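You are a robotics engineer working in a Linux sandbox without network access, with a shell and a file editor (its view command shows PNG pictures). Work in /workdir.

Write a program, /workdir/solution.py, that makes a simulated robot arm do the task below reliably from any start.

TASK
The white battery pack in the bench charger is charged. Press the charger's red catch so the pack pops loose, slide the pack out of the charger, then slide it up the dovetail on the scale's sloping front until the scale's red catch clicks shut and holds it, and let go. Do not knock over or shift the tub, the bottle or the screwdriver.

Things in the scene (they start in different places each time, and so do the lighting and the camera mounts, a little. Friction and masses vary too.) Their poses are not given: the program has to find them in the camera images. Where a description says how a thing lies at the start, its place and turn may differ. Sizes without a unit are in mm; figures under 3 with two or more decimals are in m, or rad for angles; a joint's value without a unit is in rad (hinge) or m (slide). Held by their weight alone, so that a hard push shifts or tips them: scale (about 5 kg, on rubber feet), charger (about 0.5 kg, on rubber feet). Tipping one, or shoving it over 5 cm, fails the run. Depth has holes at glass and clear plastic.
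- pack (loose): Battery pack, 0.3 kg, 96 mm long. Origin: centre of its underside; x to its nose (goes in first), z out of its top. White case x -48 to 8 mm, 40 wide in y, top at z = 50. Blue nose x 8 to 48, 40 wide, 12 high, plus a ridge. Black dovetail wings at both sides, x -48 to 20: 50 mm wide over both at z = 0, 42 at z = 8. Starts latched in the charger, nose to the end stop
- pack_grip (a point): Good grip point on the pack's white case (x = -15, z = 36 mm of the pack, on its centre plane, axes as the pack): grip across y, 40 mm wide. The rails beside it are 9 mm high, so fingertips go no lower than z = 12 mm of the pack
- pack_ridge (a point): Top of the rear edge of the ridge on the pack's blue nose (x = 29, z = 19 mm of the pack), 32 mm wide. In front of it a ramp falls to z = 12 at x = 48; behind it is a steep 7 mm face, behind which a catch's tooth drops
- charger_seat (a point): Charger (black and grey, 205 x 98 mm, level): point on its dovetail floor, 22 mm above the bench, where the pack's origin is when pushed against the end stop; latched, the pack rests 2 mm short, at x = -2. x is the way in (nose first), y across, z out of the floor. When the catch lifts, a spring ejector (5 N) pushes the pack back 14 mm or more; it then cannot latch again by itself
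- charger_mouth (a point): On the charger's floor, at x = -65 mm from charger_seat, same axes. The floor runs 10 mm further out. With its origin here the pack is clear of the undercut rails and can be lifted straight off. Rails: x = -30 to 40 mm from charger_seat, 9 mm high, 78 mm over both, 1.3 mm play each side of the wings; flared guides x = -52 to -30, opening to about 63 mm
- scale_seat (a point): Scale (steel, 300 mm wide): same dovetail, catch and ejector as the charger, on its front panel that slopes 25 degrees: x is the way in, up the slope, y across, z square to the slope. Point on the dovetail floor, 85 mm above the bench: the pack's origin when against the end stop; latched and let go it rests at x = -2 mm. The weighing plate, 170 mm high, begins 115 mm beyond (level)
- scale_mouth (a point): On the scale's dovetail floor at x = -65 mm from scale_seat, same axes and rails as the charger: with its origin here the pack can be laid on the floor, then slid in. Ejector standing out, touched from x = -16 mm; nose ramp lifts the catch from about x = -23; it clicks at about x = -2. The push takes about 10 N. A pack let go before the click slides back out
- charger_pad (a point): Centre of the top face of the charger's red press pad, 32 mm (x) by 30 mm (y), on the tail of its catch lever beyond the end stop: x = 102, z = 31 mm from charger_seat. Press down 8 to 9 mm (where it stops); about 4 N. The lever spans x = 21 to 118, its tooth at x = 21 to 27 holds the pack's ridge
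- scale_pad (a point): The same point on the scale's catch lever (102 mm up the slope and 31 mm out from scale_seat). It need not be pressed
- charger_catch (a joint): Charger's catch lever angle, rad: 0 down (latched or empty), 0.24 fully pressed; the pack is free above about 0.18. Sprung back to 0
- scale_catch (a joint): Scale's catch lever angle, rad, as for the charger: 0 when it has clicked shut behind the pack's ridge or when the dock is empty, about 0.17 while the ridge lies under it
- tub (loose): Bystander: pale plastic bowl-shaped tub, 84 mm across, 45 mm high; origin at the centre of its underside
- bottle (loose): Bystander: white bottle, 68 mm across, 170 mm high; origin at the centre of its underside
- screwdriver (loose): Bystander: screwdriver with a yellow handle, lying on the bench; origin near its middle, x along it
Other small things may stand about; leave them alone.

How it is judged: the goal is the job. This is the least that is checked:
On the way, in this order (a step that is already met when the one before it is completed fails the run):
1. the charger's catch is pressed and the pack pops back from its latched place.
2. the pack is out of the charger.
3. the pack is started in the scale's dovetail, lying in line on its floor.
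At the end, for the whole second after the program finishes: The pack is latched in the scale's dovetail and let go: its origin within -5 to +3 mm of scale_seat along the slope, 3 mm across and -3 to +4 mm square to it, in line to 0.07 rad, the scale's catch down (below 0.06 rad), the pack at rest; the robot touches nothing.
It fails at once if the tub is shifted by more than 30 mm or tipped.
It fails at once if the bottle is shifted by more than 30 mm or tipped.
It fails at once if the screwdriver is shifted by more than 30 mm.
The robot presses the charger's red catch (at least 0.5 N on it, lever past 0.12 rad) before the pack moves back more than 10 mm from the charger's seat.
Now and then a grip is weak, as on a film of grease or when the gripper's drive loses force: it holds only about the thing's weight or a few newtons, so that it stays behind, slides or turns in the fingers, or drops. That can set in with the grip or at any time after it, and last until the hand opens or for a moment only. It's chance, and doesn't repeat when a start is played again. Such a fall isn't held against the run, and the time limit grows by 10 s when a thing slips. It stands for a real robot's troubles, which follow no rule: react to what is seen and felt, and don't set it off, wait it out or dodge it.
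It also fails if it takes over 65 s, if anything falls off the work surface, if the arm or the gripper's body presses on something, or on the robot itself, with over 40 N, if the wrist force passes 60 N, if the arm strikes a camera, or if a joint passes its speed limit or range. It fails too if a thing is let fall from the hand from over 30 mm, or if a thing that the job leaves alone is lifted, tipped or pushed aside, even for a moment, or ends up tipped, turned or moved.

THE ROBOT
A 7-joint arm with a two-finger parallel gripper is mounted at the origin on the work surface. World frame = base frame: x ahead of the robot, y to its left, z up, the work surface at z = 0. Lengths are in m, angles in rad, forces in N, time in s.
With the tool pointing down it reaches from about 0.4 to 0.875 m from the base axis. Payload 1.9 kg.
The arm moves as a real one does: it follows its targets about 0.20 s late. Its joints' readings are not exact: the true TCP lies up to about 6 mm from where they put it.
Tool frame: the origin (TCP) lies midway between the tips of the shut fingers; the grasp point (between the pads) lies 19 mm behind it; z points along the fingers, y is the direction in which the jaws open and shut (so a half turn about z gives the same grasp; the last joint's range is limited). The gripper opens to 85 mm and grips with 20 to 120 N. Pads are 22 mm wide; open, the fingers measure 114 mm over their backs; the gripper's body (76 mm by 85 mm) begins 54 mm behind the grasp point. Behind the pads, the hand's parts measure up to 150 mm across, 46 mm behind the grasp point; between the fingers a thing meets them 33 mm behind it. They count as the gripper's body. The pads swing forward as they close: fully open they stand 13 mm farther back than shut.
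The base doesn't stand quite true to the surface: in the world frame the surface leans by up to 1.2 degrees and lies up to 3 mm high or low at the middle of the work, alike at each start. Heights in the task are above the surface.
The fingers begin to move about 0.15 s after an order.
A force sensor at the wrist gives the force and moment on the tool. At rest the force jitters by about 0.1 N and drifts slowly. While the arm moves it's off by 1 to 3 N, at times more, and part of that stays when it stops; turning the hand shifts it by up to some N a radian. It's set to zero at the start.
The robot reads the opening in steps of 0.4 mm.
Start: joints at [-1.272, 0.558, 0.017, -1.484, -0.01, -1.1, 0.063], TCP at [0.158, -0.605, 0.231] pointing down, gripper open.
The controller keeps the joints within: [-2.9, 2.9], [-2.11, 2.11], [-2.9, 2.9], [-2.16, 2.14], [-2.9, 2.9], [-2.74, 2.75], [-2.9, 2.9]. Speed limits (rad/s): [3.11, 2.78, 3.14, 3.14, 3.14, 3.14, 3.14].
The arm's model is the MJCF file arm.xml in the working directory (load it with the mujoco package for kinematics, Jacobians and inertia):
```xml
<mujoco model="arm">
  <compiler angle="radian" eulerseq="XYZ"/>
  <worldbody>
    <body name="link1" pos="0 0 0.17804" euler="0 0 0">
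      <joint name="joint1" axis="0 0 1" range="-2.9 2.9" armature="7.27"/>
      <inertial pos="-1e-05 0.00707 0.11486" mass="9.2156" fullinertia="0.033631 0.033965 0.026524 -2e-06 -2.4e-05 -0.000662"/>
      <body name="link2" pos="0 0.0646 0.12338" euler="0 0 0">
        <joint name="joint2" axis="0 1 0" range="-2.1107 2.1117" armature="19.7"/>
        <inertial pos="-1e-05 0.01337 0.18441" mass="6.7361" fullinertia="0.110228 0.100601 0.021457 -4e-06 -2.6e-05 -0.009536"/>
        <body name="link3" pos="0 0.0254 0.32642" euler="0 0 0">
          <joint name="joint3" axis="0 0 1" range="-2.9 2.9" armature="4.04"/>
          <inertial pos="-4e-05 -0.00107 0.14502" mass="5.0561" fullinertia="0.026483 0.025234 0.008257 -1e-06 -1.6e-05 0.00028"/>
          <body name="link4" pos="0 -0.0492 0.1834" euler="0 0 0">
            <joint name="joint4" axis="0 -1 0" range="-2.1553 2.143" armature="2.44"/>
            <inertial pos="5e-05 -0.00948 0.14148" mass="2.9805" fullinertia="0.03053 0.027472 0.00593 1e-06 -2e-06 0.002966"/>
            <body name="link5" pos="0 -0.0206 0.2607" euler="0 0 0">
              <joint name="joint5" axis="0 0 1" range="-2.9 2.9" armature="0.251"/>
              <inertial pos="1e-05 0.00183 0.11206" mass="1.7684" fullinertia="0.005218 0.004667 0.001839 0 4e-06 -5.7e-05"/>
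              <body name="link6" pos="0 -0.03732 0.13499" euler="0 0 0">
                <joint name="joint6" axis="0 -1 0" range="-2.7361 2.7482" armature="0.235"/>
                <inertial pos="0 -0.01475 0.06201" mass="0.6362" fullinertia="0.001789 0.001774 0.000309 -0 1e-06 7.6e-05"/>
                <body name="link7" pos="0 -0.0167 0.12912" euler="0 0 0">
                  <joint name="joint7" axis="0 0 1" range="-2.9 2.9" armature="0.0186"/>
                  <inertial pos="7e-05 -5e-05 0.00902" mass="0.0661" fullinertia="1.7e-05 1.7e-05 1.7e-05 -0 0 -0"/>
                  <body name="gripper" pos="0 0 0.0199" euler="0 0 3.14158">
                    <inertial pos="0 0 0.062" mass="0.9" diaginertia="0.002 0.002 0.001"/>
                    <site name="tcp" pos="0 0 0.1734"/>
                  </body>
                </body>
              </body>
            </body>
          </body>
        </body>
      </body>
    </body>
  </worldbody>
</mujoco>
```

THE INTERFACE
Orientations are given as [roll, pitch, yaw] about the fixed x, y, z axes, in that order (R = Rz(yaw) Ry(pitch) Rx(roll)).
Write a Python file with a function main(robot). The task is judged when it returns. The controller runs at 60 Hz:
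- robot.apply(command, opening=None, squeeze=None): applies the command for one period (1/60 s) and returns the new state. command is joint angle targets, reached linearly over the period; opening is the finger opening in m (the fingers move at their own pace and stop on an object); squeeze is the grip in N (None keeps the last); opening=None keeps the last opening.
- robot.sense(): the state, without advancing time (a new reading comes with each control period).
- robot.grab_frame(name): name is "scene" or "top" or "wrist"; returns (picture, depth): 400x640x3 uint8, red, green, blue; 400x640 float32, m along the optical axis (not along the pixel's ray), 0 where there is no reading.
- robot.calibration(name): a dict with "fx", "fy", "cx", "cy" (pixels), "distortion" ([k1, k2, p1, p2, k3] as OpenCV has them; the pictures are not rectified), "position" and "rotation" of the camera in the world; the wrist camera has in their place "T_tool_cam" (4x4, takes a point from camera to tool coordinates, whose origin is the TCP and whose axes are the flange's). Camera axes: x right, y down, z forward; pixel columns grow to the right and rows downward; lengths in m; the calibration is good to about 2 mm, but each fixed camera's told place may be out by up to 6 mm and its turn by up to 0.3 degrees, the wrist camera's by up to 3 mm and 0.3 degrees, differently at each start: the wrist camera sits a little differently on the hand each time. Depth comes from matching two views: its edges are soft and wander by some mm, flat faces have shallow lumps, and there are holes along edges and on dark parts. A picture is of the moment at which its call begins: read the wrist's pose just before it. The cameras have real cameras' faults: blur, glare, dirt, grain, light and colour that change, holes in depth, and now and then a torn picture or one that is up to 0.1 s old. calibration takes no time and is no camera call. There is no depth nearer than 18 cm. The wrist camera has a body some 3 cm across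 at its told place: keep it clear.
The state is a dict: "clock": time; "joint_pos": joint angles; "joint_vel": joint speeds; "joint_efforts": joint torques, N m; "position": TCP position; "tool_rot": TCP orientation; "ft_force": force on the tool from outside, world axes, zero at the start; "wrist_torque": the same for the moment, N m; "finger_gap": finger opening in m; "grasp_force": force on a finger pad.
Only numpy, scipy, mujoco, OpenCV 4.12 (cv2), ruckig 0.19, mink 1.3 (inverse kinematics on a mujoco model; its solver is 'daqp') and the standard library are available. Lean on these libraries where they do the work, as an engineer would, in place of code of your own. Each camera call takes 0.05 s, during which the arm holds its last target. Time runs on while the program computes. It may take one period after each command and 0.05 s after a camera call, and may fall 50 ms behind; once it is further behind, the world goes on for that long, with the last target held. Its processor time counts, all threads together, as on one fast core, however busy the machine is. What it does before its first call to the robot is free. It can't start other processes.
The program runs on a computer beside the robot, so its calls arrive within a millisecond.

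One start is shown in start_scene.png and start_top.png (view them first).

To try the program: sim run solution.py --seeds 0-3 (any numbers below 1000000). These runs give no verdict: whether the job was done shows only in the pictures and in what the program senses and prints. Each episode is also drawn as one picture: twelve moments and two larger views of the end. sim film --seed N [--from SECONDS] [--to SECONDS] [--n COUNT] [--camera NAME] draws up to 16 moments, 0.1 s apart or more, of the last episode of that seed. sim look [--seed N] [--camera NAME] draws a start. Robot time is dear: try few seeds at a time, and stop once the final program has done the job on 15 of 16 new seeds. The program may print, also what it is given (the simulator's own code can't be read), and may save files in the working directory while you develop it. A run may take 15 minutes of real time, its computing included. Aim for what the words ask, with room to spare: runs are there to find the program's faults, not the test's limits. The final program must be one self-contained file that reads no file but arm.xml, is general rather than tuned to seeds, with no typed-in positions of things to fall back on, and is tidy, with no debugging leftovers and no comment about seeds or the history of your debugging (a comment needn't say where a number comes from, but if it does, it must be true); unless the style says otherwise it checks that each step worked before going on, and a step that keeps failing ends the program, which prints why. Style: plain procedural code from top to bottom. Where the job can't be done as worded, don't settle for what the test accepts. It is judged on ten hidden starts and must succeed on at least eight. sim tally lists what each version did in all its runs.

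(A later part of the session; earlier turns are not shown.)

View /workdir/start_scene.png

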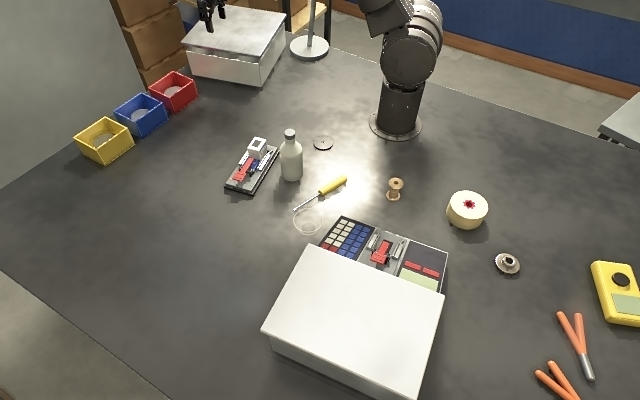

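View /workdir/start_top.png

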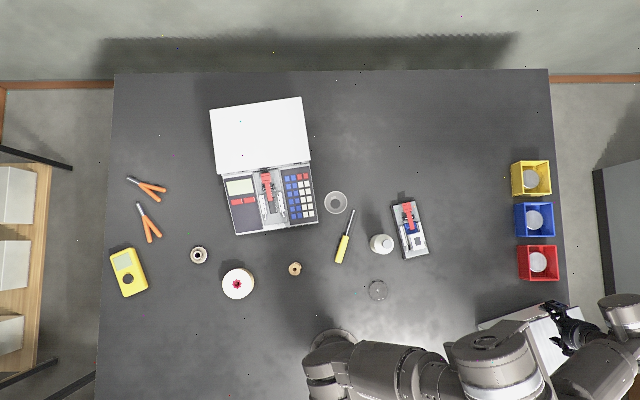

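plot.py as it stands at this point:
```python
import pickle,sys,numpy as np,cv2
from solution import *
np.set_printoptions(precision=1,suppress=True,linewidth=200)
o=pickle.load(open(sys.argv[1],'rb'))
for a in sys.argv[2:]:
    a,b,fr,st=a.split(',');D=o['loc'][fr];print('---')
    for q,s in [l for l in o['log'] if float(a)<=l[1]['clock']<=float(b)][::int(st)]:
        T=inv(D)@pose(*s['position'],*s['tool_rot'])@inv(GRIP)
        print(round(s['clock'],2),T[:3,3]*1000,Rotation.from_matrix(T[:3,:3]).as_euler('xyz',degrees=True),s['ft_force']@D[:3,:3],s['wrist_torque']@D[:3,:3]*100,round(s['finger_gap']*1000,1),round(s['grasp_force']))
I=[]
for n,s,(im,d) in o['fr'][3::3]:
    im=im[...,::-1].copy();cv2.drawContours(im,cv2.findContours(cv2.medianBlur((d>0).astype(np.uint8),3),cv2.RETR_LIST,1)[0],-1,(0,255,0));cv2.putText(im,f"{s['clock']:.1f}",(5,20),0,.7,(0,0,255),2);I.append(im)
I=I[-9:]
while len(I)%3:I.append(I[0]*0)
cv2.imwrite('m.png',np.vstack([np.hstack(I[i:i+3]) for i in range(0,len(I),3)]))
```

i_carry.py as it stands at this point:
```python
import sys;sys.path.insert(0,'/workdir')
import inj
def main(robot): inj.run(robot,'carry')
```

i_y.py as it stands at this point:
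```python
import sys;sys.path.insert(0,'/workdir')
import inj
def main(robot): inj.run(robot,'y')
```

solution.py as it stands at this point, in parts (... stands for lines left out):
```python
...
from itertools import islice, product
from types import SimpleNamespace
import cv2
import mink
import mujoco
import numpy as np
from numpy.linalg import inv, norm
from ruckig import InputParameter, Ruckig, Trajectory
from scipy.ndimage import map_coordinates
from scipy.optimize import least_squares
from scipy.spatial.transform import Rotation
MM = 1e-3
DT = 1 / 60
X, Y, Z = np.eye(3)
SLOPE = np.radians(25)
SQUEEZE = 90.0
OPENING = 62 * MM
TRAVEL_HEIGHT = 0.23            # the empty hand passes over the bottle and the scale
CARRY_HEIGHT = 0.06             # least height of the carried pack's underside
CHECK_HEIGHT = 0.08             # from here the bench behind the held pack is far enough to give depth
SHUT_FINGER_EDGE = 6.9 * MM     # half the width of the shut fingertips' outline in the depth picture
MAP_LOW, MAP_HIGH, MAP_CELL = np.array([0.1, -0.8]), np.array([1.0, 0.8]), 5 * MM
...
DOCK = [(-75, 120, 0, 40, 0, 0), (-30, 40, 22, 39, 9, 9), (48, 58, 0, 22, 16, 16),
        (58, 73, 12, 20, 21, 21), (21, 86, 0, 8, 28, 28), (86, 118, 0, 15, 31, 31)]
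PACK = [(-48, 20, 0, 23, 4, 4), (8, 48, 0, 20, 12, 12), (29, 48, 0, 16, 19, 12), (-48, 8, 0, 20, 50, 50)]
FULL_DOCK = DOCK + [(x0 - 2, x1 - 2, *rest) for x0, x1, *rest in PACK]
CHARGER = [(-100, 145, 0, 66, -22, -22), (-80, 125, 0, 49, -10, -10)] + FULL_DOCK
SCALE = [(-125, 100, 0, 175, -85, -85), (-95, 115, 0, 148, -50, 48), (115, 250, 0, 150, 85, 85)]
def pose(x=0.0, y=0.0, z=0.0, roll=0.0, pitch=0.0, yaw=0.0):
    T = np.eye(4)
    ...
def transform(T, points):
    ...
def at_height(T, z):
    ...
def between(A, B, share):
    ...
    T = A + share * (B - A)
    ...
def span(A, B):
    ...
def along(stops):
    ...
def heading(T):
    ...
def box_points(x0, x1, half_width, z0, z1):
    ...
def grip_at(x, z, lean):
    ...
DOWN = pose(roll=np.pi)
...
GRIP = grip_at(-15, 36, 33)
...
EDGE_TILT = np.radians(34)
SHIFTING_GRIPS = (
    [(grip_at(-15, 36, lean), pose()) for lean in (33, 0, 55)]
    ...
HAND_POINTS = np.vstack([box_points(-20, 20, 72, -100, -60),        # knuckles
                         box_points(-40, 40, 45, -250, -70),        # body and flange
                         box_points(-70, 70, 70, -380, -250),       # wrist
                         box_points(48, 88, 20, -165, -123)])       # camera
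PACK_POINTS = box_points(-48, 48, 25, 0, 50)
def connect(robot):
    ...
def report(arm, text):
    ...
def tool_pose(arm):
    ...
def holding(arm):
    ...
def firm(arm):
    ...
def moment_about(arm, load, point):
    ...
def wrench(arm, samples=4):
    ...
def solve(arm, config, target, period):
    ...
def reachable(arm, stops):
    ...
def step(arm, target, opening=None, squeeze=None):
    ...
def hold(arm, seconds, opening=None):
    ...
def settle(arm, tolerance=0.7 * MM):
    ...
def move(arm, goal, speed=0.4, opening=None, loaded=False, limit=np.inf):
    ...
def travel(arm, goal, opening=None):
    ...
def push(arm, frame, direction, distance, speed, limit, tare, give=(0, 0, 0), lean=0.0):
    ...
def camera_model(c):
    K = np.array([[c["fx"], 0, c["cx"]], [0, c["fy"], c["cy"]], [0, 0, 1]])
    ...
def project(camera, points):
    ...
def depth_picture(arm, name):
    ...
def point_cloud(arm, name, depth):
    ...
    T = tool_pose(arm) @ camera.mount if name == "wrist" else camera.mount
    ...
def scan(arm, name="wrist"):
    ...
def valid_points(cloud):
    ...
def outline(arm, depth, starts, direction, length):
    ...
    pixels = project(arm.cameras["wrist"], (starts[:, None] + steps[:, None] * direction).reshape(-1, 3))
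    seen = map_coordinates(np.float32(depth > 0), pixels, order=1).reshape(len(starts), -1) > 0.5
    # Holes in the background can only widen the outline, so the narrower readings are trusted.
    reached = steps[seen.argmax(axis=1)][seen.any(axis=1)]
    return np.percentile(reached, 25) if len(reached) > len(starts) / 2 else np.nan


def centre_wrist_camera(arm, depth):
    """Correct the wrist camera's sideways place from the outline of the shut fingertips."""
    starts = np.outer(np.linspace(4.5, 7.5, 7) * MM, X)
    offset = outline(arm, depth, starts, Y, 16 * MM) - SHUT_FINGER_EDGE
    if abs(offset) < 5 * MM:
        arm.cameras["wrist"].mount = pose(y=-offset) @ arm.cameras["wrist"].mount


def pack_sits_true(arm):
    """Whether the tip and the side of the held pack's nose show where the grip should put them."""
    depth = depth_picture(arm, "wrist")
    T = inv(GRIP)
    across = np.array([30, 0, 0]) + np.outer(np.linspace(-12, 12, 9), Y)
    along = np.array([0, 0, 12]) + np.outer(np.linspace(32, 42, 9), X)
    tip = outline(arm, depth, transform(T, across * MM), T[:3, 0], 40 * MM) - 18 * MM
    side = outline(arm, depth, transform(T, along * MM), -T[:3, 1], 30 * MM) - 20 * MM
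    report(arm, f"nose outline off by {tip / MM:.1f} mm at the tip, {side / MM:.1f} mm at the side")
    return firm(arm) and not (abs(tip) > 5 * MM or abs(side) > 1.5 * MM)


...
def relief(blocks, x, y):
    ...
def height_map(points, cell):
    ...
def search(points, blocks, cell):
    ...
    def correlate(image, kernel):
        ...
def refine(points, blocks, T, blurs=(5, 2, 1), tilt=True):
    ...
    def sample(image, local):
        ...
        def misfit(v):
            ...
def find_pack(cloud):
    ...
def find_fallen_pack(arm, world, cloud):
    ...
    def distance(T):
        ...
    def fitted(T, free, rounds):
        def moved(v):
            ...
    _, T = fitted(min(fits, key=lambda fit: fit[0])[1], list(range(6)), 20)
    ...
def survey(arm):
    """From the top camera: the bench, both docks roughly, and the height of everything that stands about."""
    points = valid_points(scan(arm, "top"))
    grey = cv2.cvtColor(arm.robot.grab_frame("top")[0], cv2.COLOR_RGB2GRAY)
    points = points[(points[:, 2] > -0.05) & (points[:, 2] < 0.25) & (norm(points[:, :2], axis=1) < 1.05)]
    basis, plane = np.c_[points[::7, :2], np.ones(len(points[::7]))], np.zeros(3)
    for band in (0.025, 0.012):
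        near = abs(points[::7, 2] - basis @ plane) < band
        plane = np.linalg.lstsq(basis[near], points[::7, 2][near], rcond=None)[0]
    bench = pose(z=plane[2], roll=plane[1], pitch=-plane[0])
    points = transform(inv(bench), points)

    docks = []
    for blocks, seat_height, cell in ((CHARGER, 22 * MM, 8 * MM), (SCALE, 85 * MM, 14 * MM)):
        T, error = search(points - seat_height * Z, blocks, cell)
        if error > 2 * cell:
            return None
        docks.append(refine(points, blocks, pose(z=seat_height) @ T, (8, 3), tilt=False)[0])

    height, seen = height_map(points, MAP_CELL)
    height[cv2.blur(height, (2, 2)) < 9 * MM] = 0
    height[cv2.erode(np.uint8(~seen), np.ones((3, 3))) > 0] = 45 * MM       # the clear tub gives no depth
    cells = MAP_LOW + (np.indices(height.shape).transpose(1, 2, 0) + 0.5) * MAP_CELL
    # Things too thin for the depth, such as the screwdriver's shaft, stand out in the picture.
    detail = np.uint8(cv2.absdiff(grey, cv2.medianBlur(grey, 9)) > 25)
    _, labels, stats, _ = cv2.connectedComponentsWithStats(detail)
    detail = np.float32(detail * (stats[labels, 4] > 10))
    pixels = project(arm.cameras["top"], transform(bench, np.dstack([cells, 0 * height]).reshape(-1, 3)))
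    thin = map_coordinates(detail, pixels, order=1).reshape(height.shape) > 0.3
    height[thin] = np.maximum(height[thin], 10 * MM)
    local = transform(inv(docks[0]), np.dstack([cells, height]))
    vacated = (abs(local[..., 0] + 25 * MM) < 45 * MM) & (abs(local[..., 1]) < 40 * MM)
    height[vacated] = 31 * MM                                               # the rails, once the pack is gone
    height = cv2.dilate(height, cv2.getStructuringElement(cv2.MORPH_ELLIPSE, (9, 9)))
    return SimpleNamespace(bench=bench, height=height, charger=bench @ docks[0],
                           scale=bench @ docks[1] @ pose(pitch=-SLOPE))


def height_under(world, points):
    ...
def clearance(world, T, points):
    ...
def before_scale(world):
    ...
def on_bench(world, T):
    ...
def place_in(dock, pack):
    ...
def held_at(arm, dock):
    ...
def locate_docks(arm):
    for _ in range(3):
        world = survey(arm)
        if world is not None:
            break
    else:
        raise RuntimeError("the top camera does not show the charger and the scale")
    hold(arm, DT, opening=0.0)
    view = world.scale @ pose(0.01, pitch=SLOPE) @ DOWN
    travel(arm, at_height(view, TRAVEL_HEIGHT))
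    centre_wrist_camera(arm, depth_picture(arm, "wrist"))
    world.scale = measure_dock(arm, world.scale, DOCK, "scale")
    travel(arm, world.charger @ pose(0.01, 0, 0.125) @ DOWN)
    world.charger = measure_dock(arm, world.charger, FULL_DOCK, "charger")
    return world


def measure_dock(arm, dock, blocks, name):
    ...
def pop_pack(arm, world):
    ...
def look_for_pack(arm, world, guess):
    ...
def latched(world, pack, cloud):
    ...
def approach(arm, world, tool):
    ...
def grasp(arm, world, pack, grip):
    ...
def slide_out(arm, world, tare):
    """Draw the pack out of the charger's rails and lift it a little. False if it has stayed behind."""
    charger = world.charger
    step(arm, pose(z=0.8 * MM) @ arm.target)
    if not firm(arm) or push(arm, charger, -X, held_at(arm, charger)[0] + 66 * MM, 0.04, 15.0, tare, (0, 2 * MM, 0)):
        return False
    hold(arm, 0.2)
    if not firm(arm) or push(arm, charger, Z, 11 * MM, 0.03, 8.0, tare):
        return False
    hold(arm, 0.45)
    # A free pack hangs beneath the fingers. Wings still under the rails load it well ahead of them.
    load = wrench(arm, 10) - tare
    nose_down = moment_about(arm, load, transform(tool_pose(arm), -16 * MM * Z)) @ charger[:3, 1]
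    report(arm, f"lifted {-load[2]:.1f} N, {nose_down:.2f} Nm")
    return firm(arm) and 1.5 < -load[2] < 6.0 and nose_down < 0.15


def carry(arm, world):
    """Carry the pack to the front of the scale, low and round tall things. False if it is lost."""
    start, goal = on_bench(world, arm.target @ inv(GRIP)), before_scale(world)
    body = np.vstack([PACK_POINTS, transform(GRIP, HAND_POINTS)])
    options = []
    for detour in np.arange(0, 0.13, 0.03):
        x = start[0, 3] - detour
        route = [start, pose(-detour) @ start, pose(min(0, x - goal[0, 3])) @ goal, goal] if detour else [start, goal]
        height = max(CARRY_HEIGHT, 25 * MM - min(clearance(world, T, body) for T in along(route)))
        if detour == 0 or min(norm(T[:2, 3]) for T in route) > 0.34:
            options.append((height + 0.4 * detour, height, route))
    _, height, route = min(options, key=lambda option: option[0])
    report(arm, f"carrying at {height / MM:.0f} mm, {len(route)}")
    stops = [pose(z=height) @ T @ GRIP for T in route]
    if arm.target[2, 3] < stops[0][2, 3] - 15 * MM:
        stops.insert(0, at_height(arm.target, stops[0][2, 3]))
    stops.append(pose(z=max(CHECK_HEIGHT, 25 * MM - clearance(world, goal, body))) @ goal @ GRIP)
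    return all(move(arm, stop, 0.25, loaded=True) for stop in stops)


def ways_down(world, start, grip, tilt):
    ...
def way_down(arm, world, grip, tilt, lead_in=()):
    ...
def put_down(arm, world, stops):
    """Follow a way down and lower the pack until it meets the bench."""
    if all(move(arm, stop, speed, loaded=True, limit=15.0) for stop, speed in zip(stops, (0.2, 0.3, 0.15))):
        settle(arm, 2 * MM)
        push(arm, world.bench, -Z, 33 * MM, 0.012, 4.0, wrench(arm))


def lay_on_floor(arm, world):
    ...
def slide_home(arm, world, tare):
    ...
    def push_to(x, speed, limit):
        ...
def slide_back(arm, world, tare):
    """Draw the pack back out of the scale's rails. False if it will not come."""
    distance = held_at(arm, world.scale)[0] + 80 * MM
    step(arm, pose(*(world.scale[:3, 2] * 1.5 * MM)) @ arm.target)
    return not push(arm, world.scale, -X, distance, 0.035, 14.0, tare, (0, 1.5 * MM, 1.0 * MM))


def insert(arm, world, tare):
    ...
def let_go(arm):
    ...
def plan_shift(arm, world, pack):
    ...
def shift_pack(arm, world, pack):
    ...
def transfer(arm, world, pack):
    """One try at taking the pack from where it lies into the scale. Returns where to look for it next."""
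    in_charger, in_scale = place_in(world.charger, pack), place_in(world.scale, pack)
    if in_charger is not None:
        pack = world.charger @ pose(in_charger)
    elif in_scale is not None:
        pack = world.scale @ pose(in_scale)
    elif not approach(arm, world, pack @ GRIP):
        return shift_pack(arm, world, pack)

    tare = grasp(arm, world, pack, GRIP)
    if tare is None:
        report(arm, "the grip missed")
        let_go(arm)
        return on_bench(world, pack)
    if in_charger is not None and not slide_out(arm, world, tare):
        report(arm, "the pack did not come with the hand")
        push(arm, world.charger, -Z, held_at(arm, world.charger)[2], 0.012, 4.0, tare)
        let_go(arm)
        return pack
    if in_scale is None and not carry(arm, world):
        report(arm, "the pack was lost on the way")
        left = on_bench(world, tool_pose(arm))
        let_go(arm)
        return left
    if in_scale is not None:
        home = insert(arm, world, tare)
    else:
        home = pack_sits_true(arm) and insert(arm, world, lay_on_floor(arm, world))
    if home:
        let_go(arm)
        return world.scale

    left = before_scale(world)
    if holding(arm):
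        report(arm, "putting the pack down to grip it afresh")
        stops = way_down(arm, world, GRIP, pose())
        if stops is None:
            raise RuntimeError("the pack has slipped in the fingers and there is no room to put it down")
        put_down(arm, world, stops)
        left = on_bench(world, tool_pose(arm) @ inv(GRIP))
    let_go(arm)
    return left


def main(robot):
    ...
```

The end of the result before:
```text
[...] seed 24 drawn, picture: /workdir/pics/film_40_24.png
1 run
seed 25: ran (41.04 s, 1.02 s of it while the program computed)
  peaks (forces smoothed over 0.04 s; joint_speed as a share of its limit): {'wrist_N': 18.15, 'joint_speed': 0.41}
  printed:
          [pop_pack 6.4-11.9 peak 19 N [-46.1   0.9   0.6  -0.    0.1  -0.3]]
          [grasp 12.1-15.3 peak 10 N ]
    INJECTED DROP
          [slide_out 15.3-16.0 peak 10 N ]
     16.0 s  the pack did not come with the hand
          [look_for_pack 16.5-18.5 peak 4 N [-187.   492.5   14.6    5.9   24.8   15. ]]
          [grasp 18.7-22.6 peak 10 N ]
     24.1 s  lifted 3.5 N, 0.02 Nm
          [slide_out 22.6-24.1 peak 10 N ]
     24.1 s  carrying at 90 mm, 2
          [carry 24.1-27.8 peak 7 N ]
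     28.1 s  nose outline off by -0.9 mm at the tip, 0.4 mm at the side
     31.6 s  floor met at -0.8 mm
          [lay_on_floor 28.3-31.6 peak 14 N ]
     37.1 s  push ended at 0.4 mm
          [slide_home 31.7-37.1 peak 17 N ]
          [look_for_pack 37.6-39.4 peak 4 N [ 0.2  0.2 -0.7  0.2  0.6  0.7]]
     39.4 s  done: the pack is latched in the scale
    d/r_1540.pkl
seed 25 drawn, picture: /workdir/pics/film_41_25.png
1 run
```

```bash
cd /workdir; python plot.py d/r_29489.pkl 27.2,28.6,scale,4; python plot.py d/r_31560.pkl; python - <<'E'
import pickle,cv2,numpy as np
o=pickle.load(open('d/r_31560.pkl','rb'))
F=[f for f in o['fr'] if 23.4<f[1]['clock']<24.3 or 36.6<f[1]['clock']<37.2]
I=[np.vstack([f[2][0][...,::-1],cv2.applyColorMap(np.uint8(np.clip(f[2][1]/.4*255,0,255)),cv2.COLORMAP_TURBO)])[:,150:470] for f in F]
cv2.imwrite('m.png',np.hstack(I))
E
```

View /workdir/m.png

```text
---
27.21 [-19.1  -0.5  -0.1] [-0.   0.   0.1] [-7.1 -0.1 12.9] [ 30.6 233.7   9.7] 38.7 92
27.27 [-17.7  -0.5  -0.1] [-0.   0.1  0.1] [-7.6  0.7 13.2] [ 32.3 238.1   9.6] 38.7 92
27.34 [-16.1  -0.5  -0.1] [0.  0.1 0.1] [-7.7  0.3 14. ] [ 32.4 241.6   8.5] 38.7 92
27.41 [-14.5  -0.5  -0.1] [0.  0.1 0.1] [-7.8  0.3 13.8] [ 34.3 242.3   8.4] 38.7 92
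27.48 [-13.   -0.5  -0. ] [-0.   0.1  0.1] [-8.6 -0.3  9.4] [ 22.4 242.3  10.8] 38.7 92
27.54 [-12.9  -0.5   0. ] [-0.   0.1  0.1] [-9.5 -0.7  6.1] [  4.  205.2  15. ] 38.7 91
27.61 [-12.9  -0.5  -0. ] [0.  0.1 0.1] [-9.5 -0.7  6. ] [  4.3 204.8  15.3] 38.7 91
27.68 [-12.9  -0.5  -0. ] [0.  0.1 0.1] [-9.5 -0.8  5.9] [  3.  204.3  14.3] 38.7 91
27.74 [-13.2  -0.5  -0.1] [-0.   0.   0.1] [ 3.5 -0.9 31.1] [ 34.  242.7   7.3] 38.7 95
27.81 [-13.6  -0.3  -0.1] [-0.  -0.1  0.1] [ 5.1 -2.4 30. ] [  5.7 240.1  21.6] 38.7 95
27.88 [-15.    0.1  -0.1] [-0.1 -0.2  0.1] [ 5.6 -4.5 27.6] [-42.7 222.4  35.2] 38.7 94
27.94 [-16.3   0.3  -0.1] [-0.1 -0.3  0.1] [  8.  -10.5  30.8] [-151.9  218.9   77.8] 38.7 95
28.01 [-17.1   0.4  -0. ] [-0.1 -0.5  0.2] [ 11.  -17.5  32.6] [-266.9  215.   121.1] 38.7 95
28.07 [-18.4   0.4   0. ] [-0.2 -0.6  0.1] [ 10.6 -17.5  29.1] [-268.1  197.1  117. ] 38.7 95
28.14 [-20.8   0.4   0. ] [-0.2 -0.6  0.1] [ 10.7 -17.   30.2] [-269.6  196.8  115.9] 38.7 95
28.21 [-23.3   0.4  -0. ] [-0.2 -0.6  0. ] [ 10.2 -15.9  29.5] [-253.5  198.7  110.1] 38.7 95
28.27 [-25.7   0.3  -0.1] [-0.2 -0.6  0. ] [  9.9 -15.1  30.4] [-245.3  198.5  104.2] 38.7 95
28.34 [-28.1   0.3  -0.1] [-0.2 -0.6 -0. ] [  9.7 -14.7  29.4] [-234.2  195.1   98.3] 38.7 95
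28.41 [-30.5   0.3  -0.1] [-0.1 -0.6 -0. ] [  9.1 -15.   29.3] [-225.7  191.5   92.1] 38.7 95
28.48 [-32.9   0.2  -0.1] [-0.1 -0.6 -0.1] [  9.  -14.9  29.8] [-217.2  186.2   86.7] 38.7 95
28.54 [-35.3   0.2  -0.2] [-0.1 -0.6 -0.1] [  8.6 -14.3  28.5] [-213.3  182.2   83. ] 38.7 95
```

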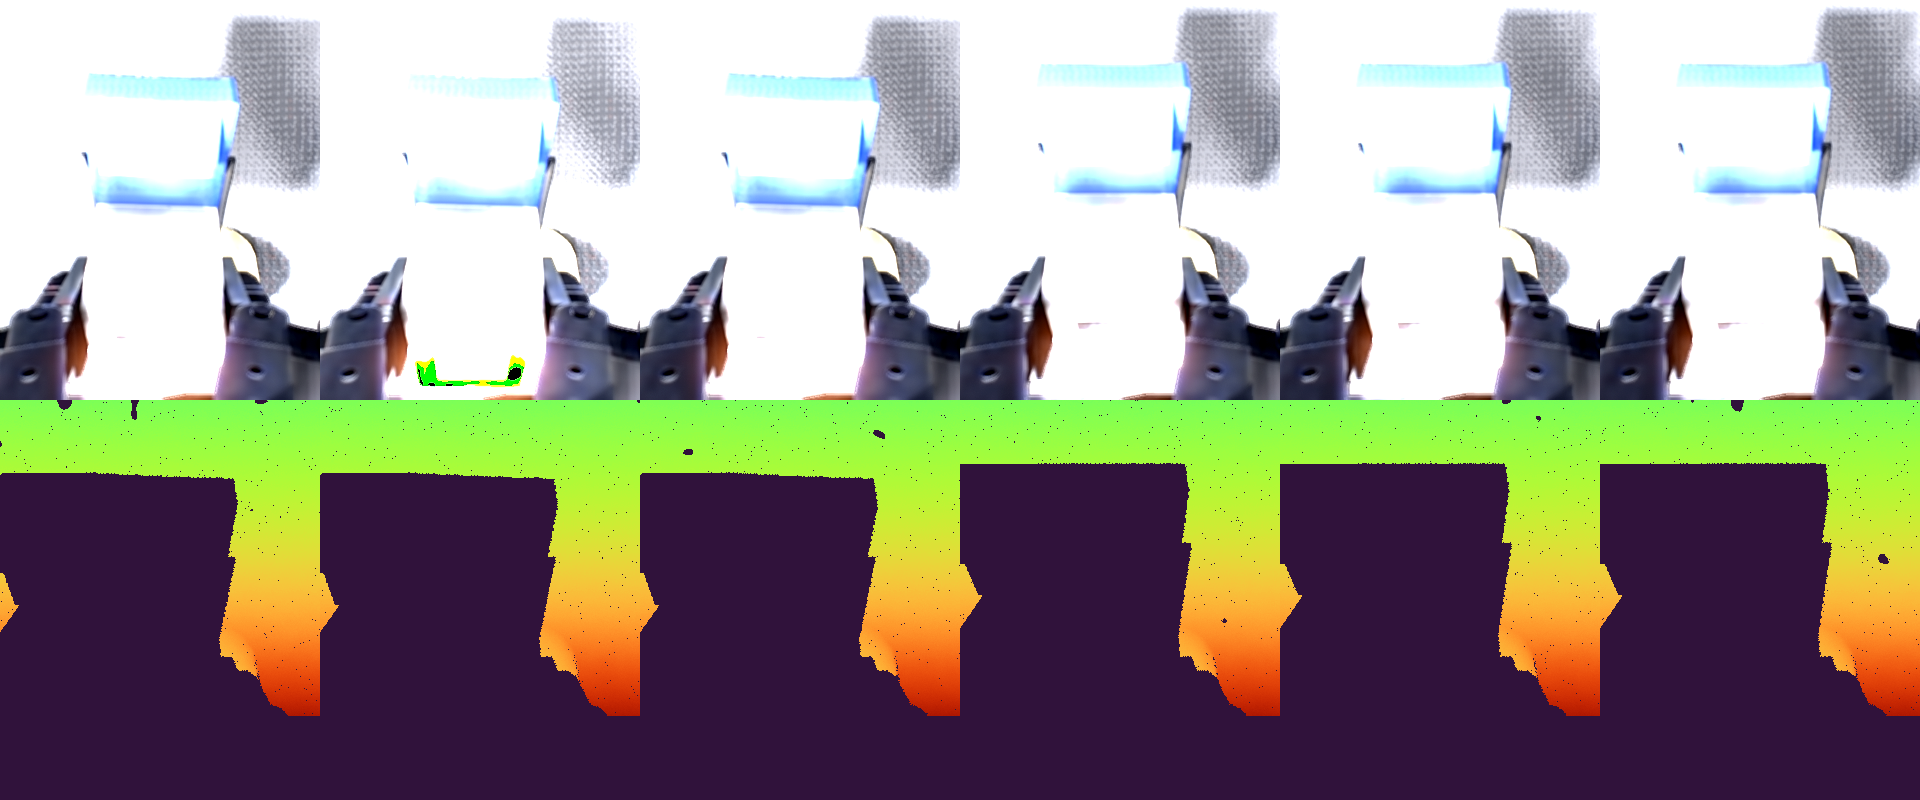

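```bash
cd /workdir; cat > t6.py <<'E'
exec(open('t4.py').read().split('I=[];J')[0])
o=pickle.load(open('d/r_31560.pkl','rb'));fr=o['fr']
np.set_printoptions(precision=3)
def at(i): return connect(Fake([x[2] for x in fr[i:i+3]],o,fr[i][1]))
print([(i,f[0],round(f[1]['clock'],1)) for i,f in enumerate(fr)])
a=at(4);m=a.cameras['wrist'].mount;d=depth_picture(a,'wrist');centre_wrist_camera(a,d);M=a.cameras['wrist'].mount;print('offset',(m-M)[1,3]*1e3)
I=[np.hstack([fr[4][2][0][...,::-1],cv2.applyColorMap(np.uint8(np.clip(d/.4*255,0,255)),cv2.COLORMAP_TURBO)])]
for i,f in enumerate(fr):
    if f[1]['finger_gap']<.045 and f[1]['finger_gap']>.03 and i%3==1:
        a=at(i);pack_sits_true(a);a.cameras['wrist'].mount=M;pack_sits_true(a);d=depth_picture(a,'wrist');print(np.unique(d[90:150,250:370])[:10])
cv2.imwrite('m.png',np.vstack(I))
E
python t6.py
```

View /workdir/m.png

```text
[(0, 'top', 0.1), (1, 'top', 0.1), (2, 'top', 0.2), (3, 'top', 0.2), (4, 'wrist', 4.3), (5, 'wrist', 4.4), (6, 'wrist', 4.4), (7, 'wrist', 4.6), (8, 'wrist', 4.7), (9, 'wrist', 4.7), (10, 'wrist', 7.4), (11, 'wrist', 7.5), (12, 'wrist', 7.5), (13, 'wrist', 13.1), (14, 'wrist', 13.1), (15, 'wrist', 13.2), (16, 'wrist', 24.1), (17, 'wrist', 24.2), (18, 'wrist', 24.2), (19, 'wrist', 29.8), (20, 'wrist', 29.8), (21, 'wrist', 29.9), (22, 'wrist', 37.0), (23, 'wrist', 37.0), (24, 'wrist', 37.1), (25, 'wrist', 42.2), (26, 'wrist', 42.2), (27, 'wrist', 42.3), (28, 'wrist', 49.5), (29, 'wrist', 49.6), (30, 'wrist', 49.6), (31, 'wrist', 55.3), (32, 'wrist', 55.4), (33, 'wrist', 55.4)]
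offset 4.549999999999999
 24.1 s  nose outline off by -0.6 mm at the tip, -0.1 mm at the side
 24.1 s  nose outline off by -0.9 mm at the tip, -4.6 mm at the side
[0.]
 37.0 s  nose outline off by 3.0 mm at the tip, -2.3 mm at the side
 37.0 s  nose outline off by 3.0 mm at the tip, -6.9 mm at the side
[0.]
 49.5 s  nose outline off by -0.9 mm at the tip, -1.3 mm at the side
 49.5 s  nose outline off by -0.9 mm at the tip, -5.8 mm at the side
[0.]
```

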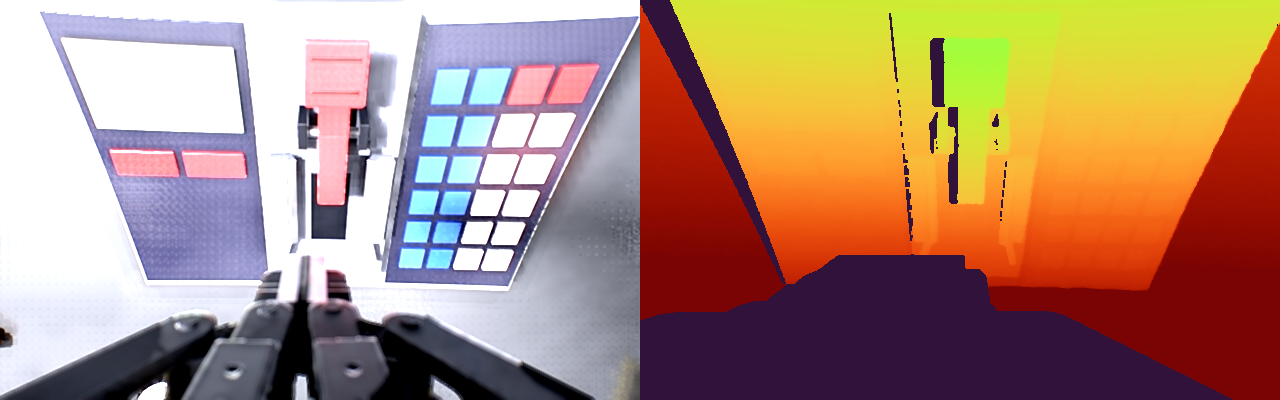

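```bash
cd /workdir; python - <<'E'
s=open('solution.py').read()
def rep(a,b):
    global s
    assert s.count(a)==1,a
    s=s.replace(a,b)
def between(a,b,new):
    global s
    i=s.index(a);j=s.index(b,i);s=s[:i]+new+s[j:]
between("def centre_wrist_camera(","def pack_sits_true(",'''def centre_wrist_camera(arm):
    """Correct the wrist camera's sideways place from the outline of the shut fingertips."""
    for _ in range(3):
        depth = depth_picture(arm, "wrist")
        front = outline(arm, depth, np.outer(np.linspace(-3, 3, 7) * MM, Y), X, 20 * MM)
        # 5 mm behind the tips' front edge the fingers' wider parts come into view.
        starts = np.outer(front - np.linspace(1.2, 3.6, 7) * MM, X)
        offset = outline(arm, depth, starts, Y, 16 * MM) - SHUT_FINGER_EDGE
        if abs(offset) < 4.5 * MM:
            arm.cameras["wrist"].mount = pose(y=-offset) @ arm.cameras["wrist"].mount
            return
    raise RuntimeError("the wrist camera cannot make out the fingertips")


''')
rep('centre_wrist_camera(arm, depth_picture(arm, "wrist"))','centre_wrist_camera(arm)')
rep('''    report(arm, f"nose outline off by {tip / MM:.1f} mm at the tip, {side / MM:.1f} mm at the side")
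    return firm(arm) and not (abs(tip) > 5 * MM or abs(side) > 1.5 * MM)''',
'''    report(arm, f"the nose shows {tip / MM:.1f} mm from its place at the tip, {side / MM:.1f} mm at the side")
    return not (abs(tip) > 5 * MM or abs(side) > 1.5 * MM)''')
rep('''    else:
        home = pack_sits_true(arm) and insert(arm, world, lay_on_floor(arm, world))
''','''    elif firm(arm) and (world.regripped or pack_sits_true(arm)):
        home = insert(arm, world, lay_on_floor(arm, world))
    else:
        # Once the pack has been gripped afresh, it is left to the touch on the floor to judge the grip.
        home, world.regripped = False, True
''')
rep("height=height, charger=bench @ docks[0],\n                           scale=bench @ docks[1] @ pose(pitch=-SLOPE))","height=height, charger=bench @ docks[0],\n                           scale=bench @ docks[1] @ pose(pitch=-SLOPE), regripped=False)")
rep('''    if all(move(arm, stop, speed, loaded=True, limit=15.0) for stop, speed in zip(stops, (0.2, 0.3, 0.15))):
''','''    raised, across, above = stops
    if (move(arm, raised, 0.2, loaded=True) and move(arm, across, 0.3, loaded=True)
            and move(arm, above, 0.15, loaded=True, limit=15.0)):
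''')
rep("world.scale[:3, 2] * 1.5 * MM","world.scale[:3, 2] * 2.3 * MM")
rep("0.035, 14.0, tare, (0, 1.5 * MM, 1.0 * MM))","0.03, 14.0, tare, (0, 2.5 * MM, 1.5 * MM))")
rep('''    report(arm, f"lifted {-load[2]:.1f} N, {nose_down:.2f} Nm")\n''','''    report(arm, f"pack lifted: {-load[2]:.1f} N, {nose_down:.2f} Nm about the grip")\n''')
rep('''f"carrying at {height / MM:.0f} mm, {len(route)}"''','''f"carrying it {height / MM:.0f} mm above the bench"''')
open('solution.py','w').write(s)
E
cat > t6.py <<'E'
exec(open('t4.py').read().split('I=[];J')[0])
for f in sorted(glob.glob('d/r_*')):
    o=pickle.load(open(f,'rb'));fr=o['fr']
    def at(i): return connect(Fake([x[2] for x in fr[i:i+3]],o,fr[i][1]))
    for k in (4,7,10):
        a=at(k);m=a.cameras['wrist'].mount;d=depth_picture(a,'wrist');fro=outline(a,d,np.outer(np.linspace(-3, 3, 7) * MM, Y), X, 20 * MM)
        w=[outline(a,d,np.outer([fro-b*MM]*3,X),Y,.02)*1e3 for b in (.5,1,2,3,4,4.5,5,6)]
        centre_wrist_camera(a);M=a.cameras['wrist'].mount;print(f,'front',round(fro*1e3,1),'offset',round((m-M)[1,3]*1e3,2),np.array(w))
    if .03<fr[16][1]['finger_gap']<.045: a=at(16);a.cameras['wrist'].mount=M;pack_sits_true(a)
E
python t6.py; rm d/r_*; (sim run i_carry.py --seeds 20; sim run i_y.py --seeds 24) | grep -v -e measured -e '\[locate' -e popped
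```

```text
d/r_1540.pkl front 8.7 offset -1.3 [ 5.5  5.6  5.6  5.6  5.6  6.   6.1 11.7]
d/r_1540.pkl front 8.7 offset -1.3 [ 5.5  5.6  5.6  5.6  5.6  6.   6.1 11.7]
d/r_1540.pkl front 8.7 offset -1.3 [ 5.5  5.6  5.6  5.6  5.6  6.   6.1 11.7]
d/r_27932.pkl front 9.8 offset 0.8 [ 7.7  7.7  7.7  8.1  8.1  8.1  8.3 13.9]
d/r_27932.pkl front 9.8 offset 0.8 [ 7.7  7.7  7.7  8.1  8.1  8.1  8.3 13.5]
d/r_27932.pkl front 9.8 offset 0.8 [ 7.7  7.7  7.7  8.1  8.1  8.1  8.3 13.5]
d/r_29489.pkl front 8.7 offset 1.2 [ 8.1  8.1  8.1  8.1  8.1  8.1  8.5 13.5]
d/r_29489.pkl front 8.7 offset 1.2 [ 8.   8.1  8.1  8.1  8.1  8.1  8.5 13.5]
d/r_29489.pkl front 8.7 offset 1.2 [ 8.   8.1  8.1  8.1  8.1  8.5  8.5 13.5]
 20.8 s  the nose shows -0.4 mm from its place at the tip, -0.3 mm at the side
d/r_31560.pkl front 13.2 offset -1.7 [ 5.2  5.2  5.2  5.2  5.2  5.2  5.5 11. ]
d/r_31560.pkl front 13.2 offset -1.7 [ 5.2  5.2  5.2  5.2  5.2  5.2  5.5 11. ]
d/r_31560.pkl front 13.2 offset -1.7 [ 5.2  5.2  5.2  5.2  5.2  5.2  5.5 11. ]
 24.1 s  the nose shows -0.6 mm from its place at the tip, 1.6 mm at the side
seed 20: ran (46.19 s, 1.51 s of it while the program computed)
  peaks (forces smoothed over 0.04 s; joint_speed as a share of its limit): {'wrist_N': 17.54, 'joint_speed': 0.37}
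  printed:
          [pop_pack 7.5-13.2 peak 15 N [-37.8  -1.3  -0.9  -0.7  -0.1   0.1]]
          [grasp 13.4-16.6 peak 9 N ]
     18.3 s  pack lifted: 3.0 N, -0.05 Nm about the grip
          [slide_out 16.6-18.3 peak 5 N ]
     18.3 s  carrying it 118 mm above the bench
    INJECTED DROP
          [carry 18.3-20.5 peak 6 N ]
     20.5 s  the pack was lost on the way
          [look_for_pack 20.9-22.5 peak 3 N [-180.3 -539.1  -12.5    0.6   25.4    1.9]]
          [grasp 22.7-27.1 peak 11 N ]
     27.1 s  carrying it 91 mm above the bench
          [carry 27.1-32.9 peak 10 N ]
     33.2 s  the nose shows 0.8 mm from its place at the tip, 0.1 mm at the side
     37.1 s  floor met at -1.6 mm
          [lay_on_floor 33.4-37.1 peak 12 N ]
     42.3 s  push ended at -1.1 mm
          [slide_home 37.1-42.3 peak 18 N ]
          [look_for_pack 42.8-44.5 peak 4 N [-0.3 -1.4 -0.9 -0.4  0.3  0.4]]
     44.5 s  done: the pack is latched in the scale
    d/r_3565.pkl
seed 20 drawn, picture: /workdir/pics/film_42_20.png
1 run
seed 24: ran (64.09 s, 1.01 s of it while the program computed)
  peaks (forces smoothed over 0.04 s; joint_speed as a share of its limit): {'wrist_N': 23.04, 'joint_speed': 0.42}
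  printed:
          [pop_pack 7.3-12.8 peak 17 N [-45.2   0.4  -1.3  -0.3   0.2   0.5]]
          [grasp 12.9-16.1 peak 10 N ]
     17.7 s  pack lifted: 3.9 N, -0.06 Nm about the grip
          [slide_out 16.1-17.7 peak 10 N ]
     17.7 s  carrying it 93 mm above the bench
          [carry 17.7-23.1 peak 11 N ]
     23.4 s  the nose shows 1.9 mm from its place at the tip, -0.5 mm at the side
     26.2 s  floor met at 4.0 mm
          [lay_on_floor 23.6-26.2 peak 12 N ]
     26.9 s  putting the pack down to grip it afresh
          [put_down 26.9-30.2 peak 10 N ]
          [look_for_pack 30.7-32.6 peak 4 N [-227.   -48.6   10.2   -1.1   25.3   -1.5]]
          [grasp 32.8-37.1 peak 9 N ]
     37.1 s  carrying it 60 mm above the bench
          [carry 37.1-39.3 peak 8 N ]
     39.6 s  the nose shows -0.4 mm from its place at the tip, -0.5 mm at the side
     43.1 s  floor met at -0.7 mm
          [lay_on_floor 39.8-43.1 peak 11 N ]
          [slide_home 43.1-47.0 peak 19 N ]
     47.0 s  the pack did not go home
          [slide_back 47.0-49.4 peak 12 N ]
     50.1 s  putting the pack down to grip it afresh
          [put_down 50.1-53.9 peak 13 N ]
          [look_for_pack 54.4-56.3 peak 4 N [-226.8  -47.3   10.1    0.3   25.3    1.7]]
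          [grasp 56.4-60.8 peak 9 N ]
     60.8 s  carrying it 60 mm above the bench
     62.5 s  stopped: harness clock
    d/r_5226.pkl
seed 24 drawn, picture: /workdir/pics/film_43_24.png
1 run
```

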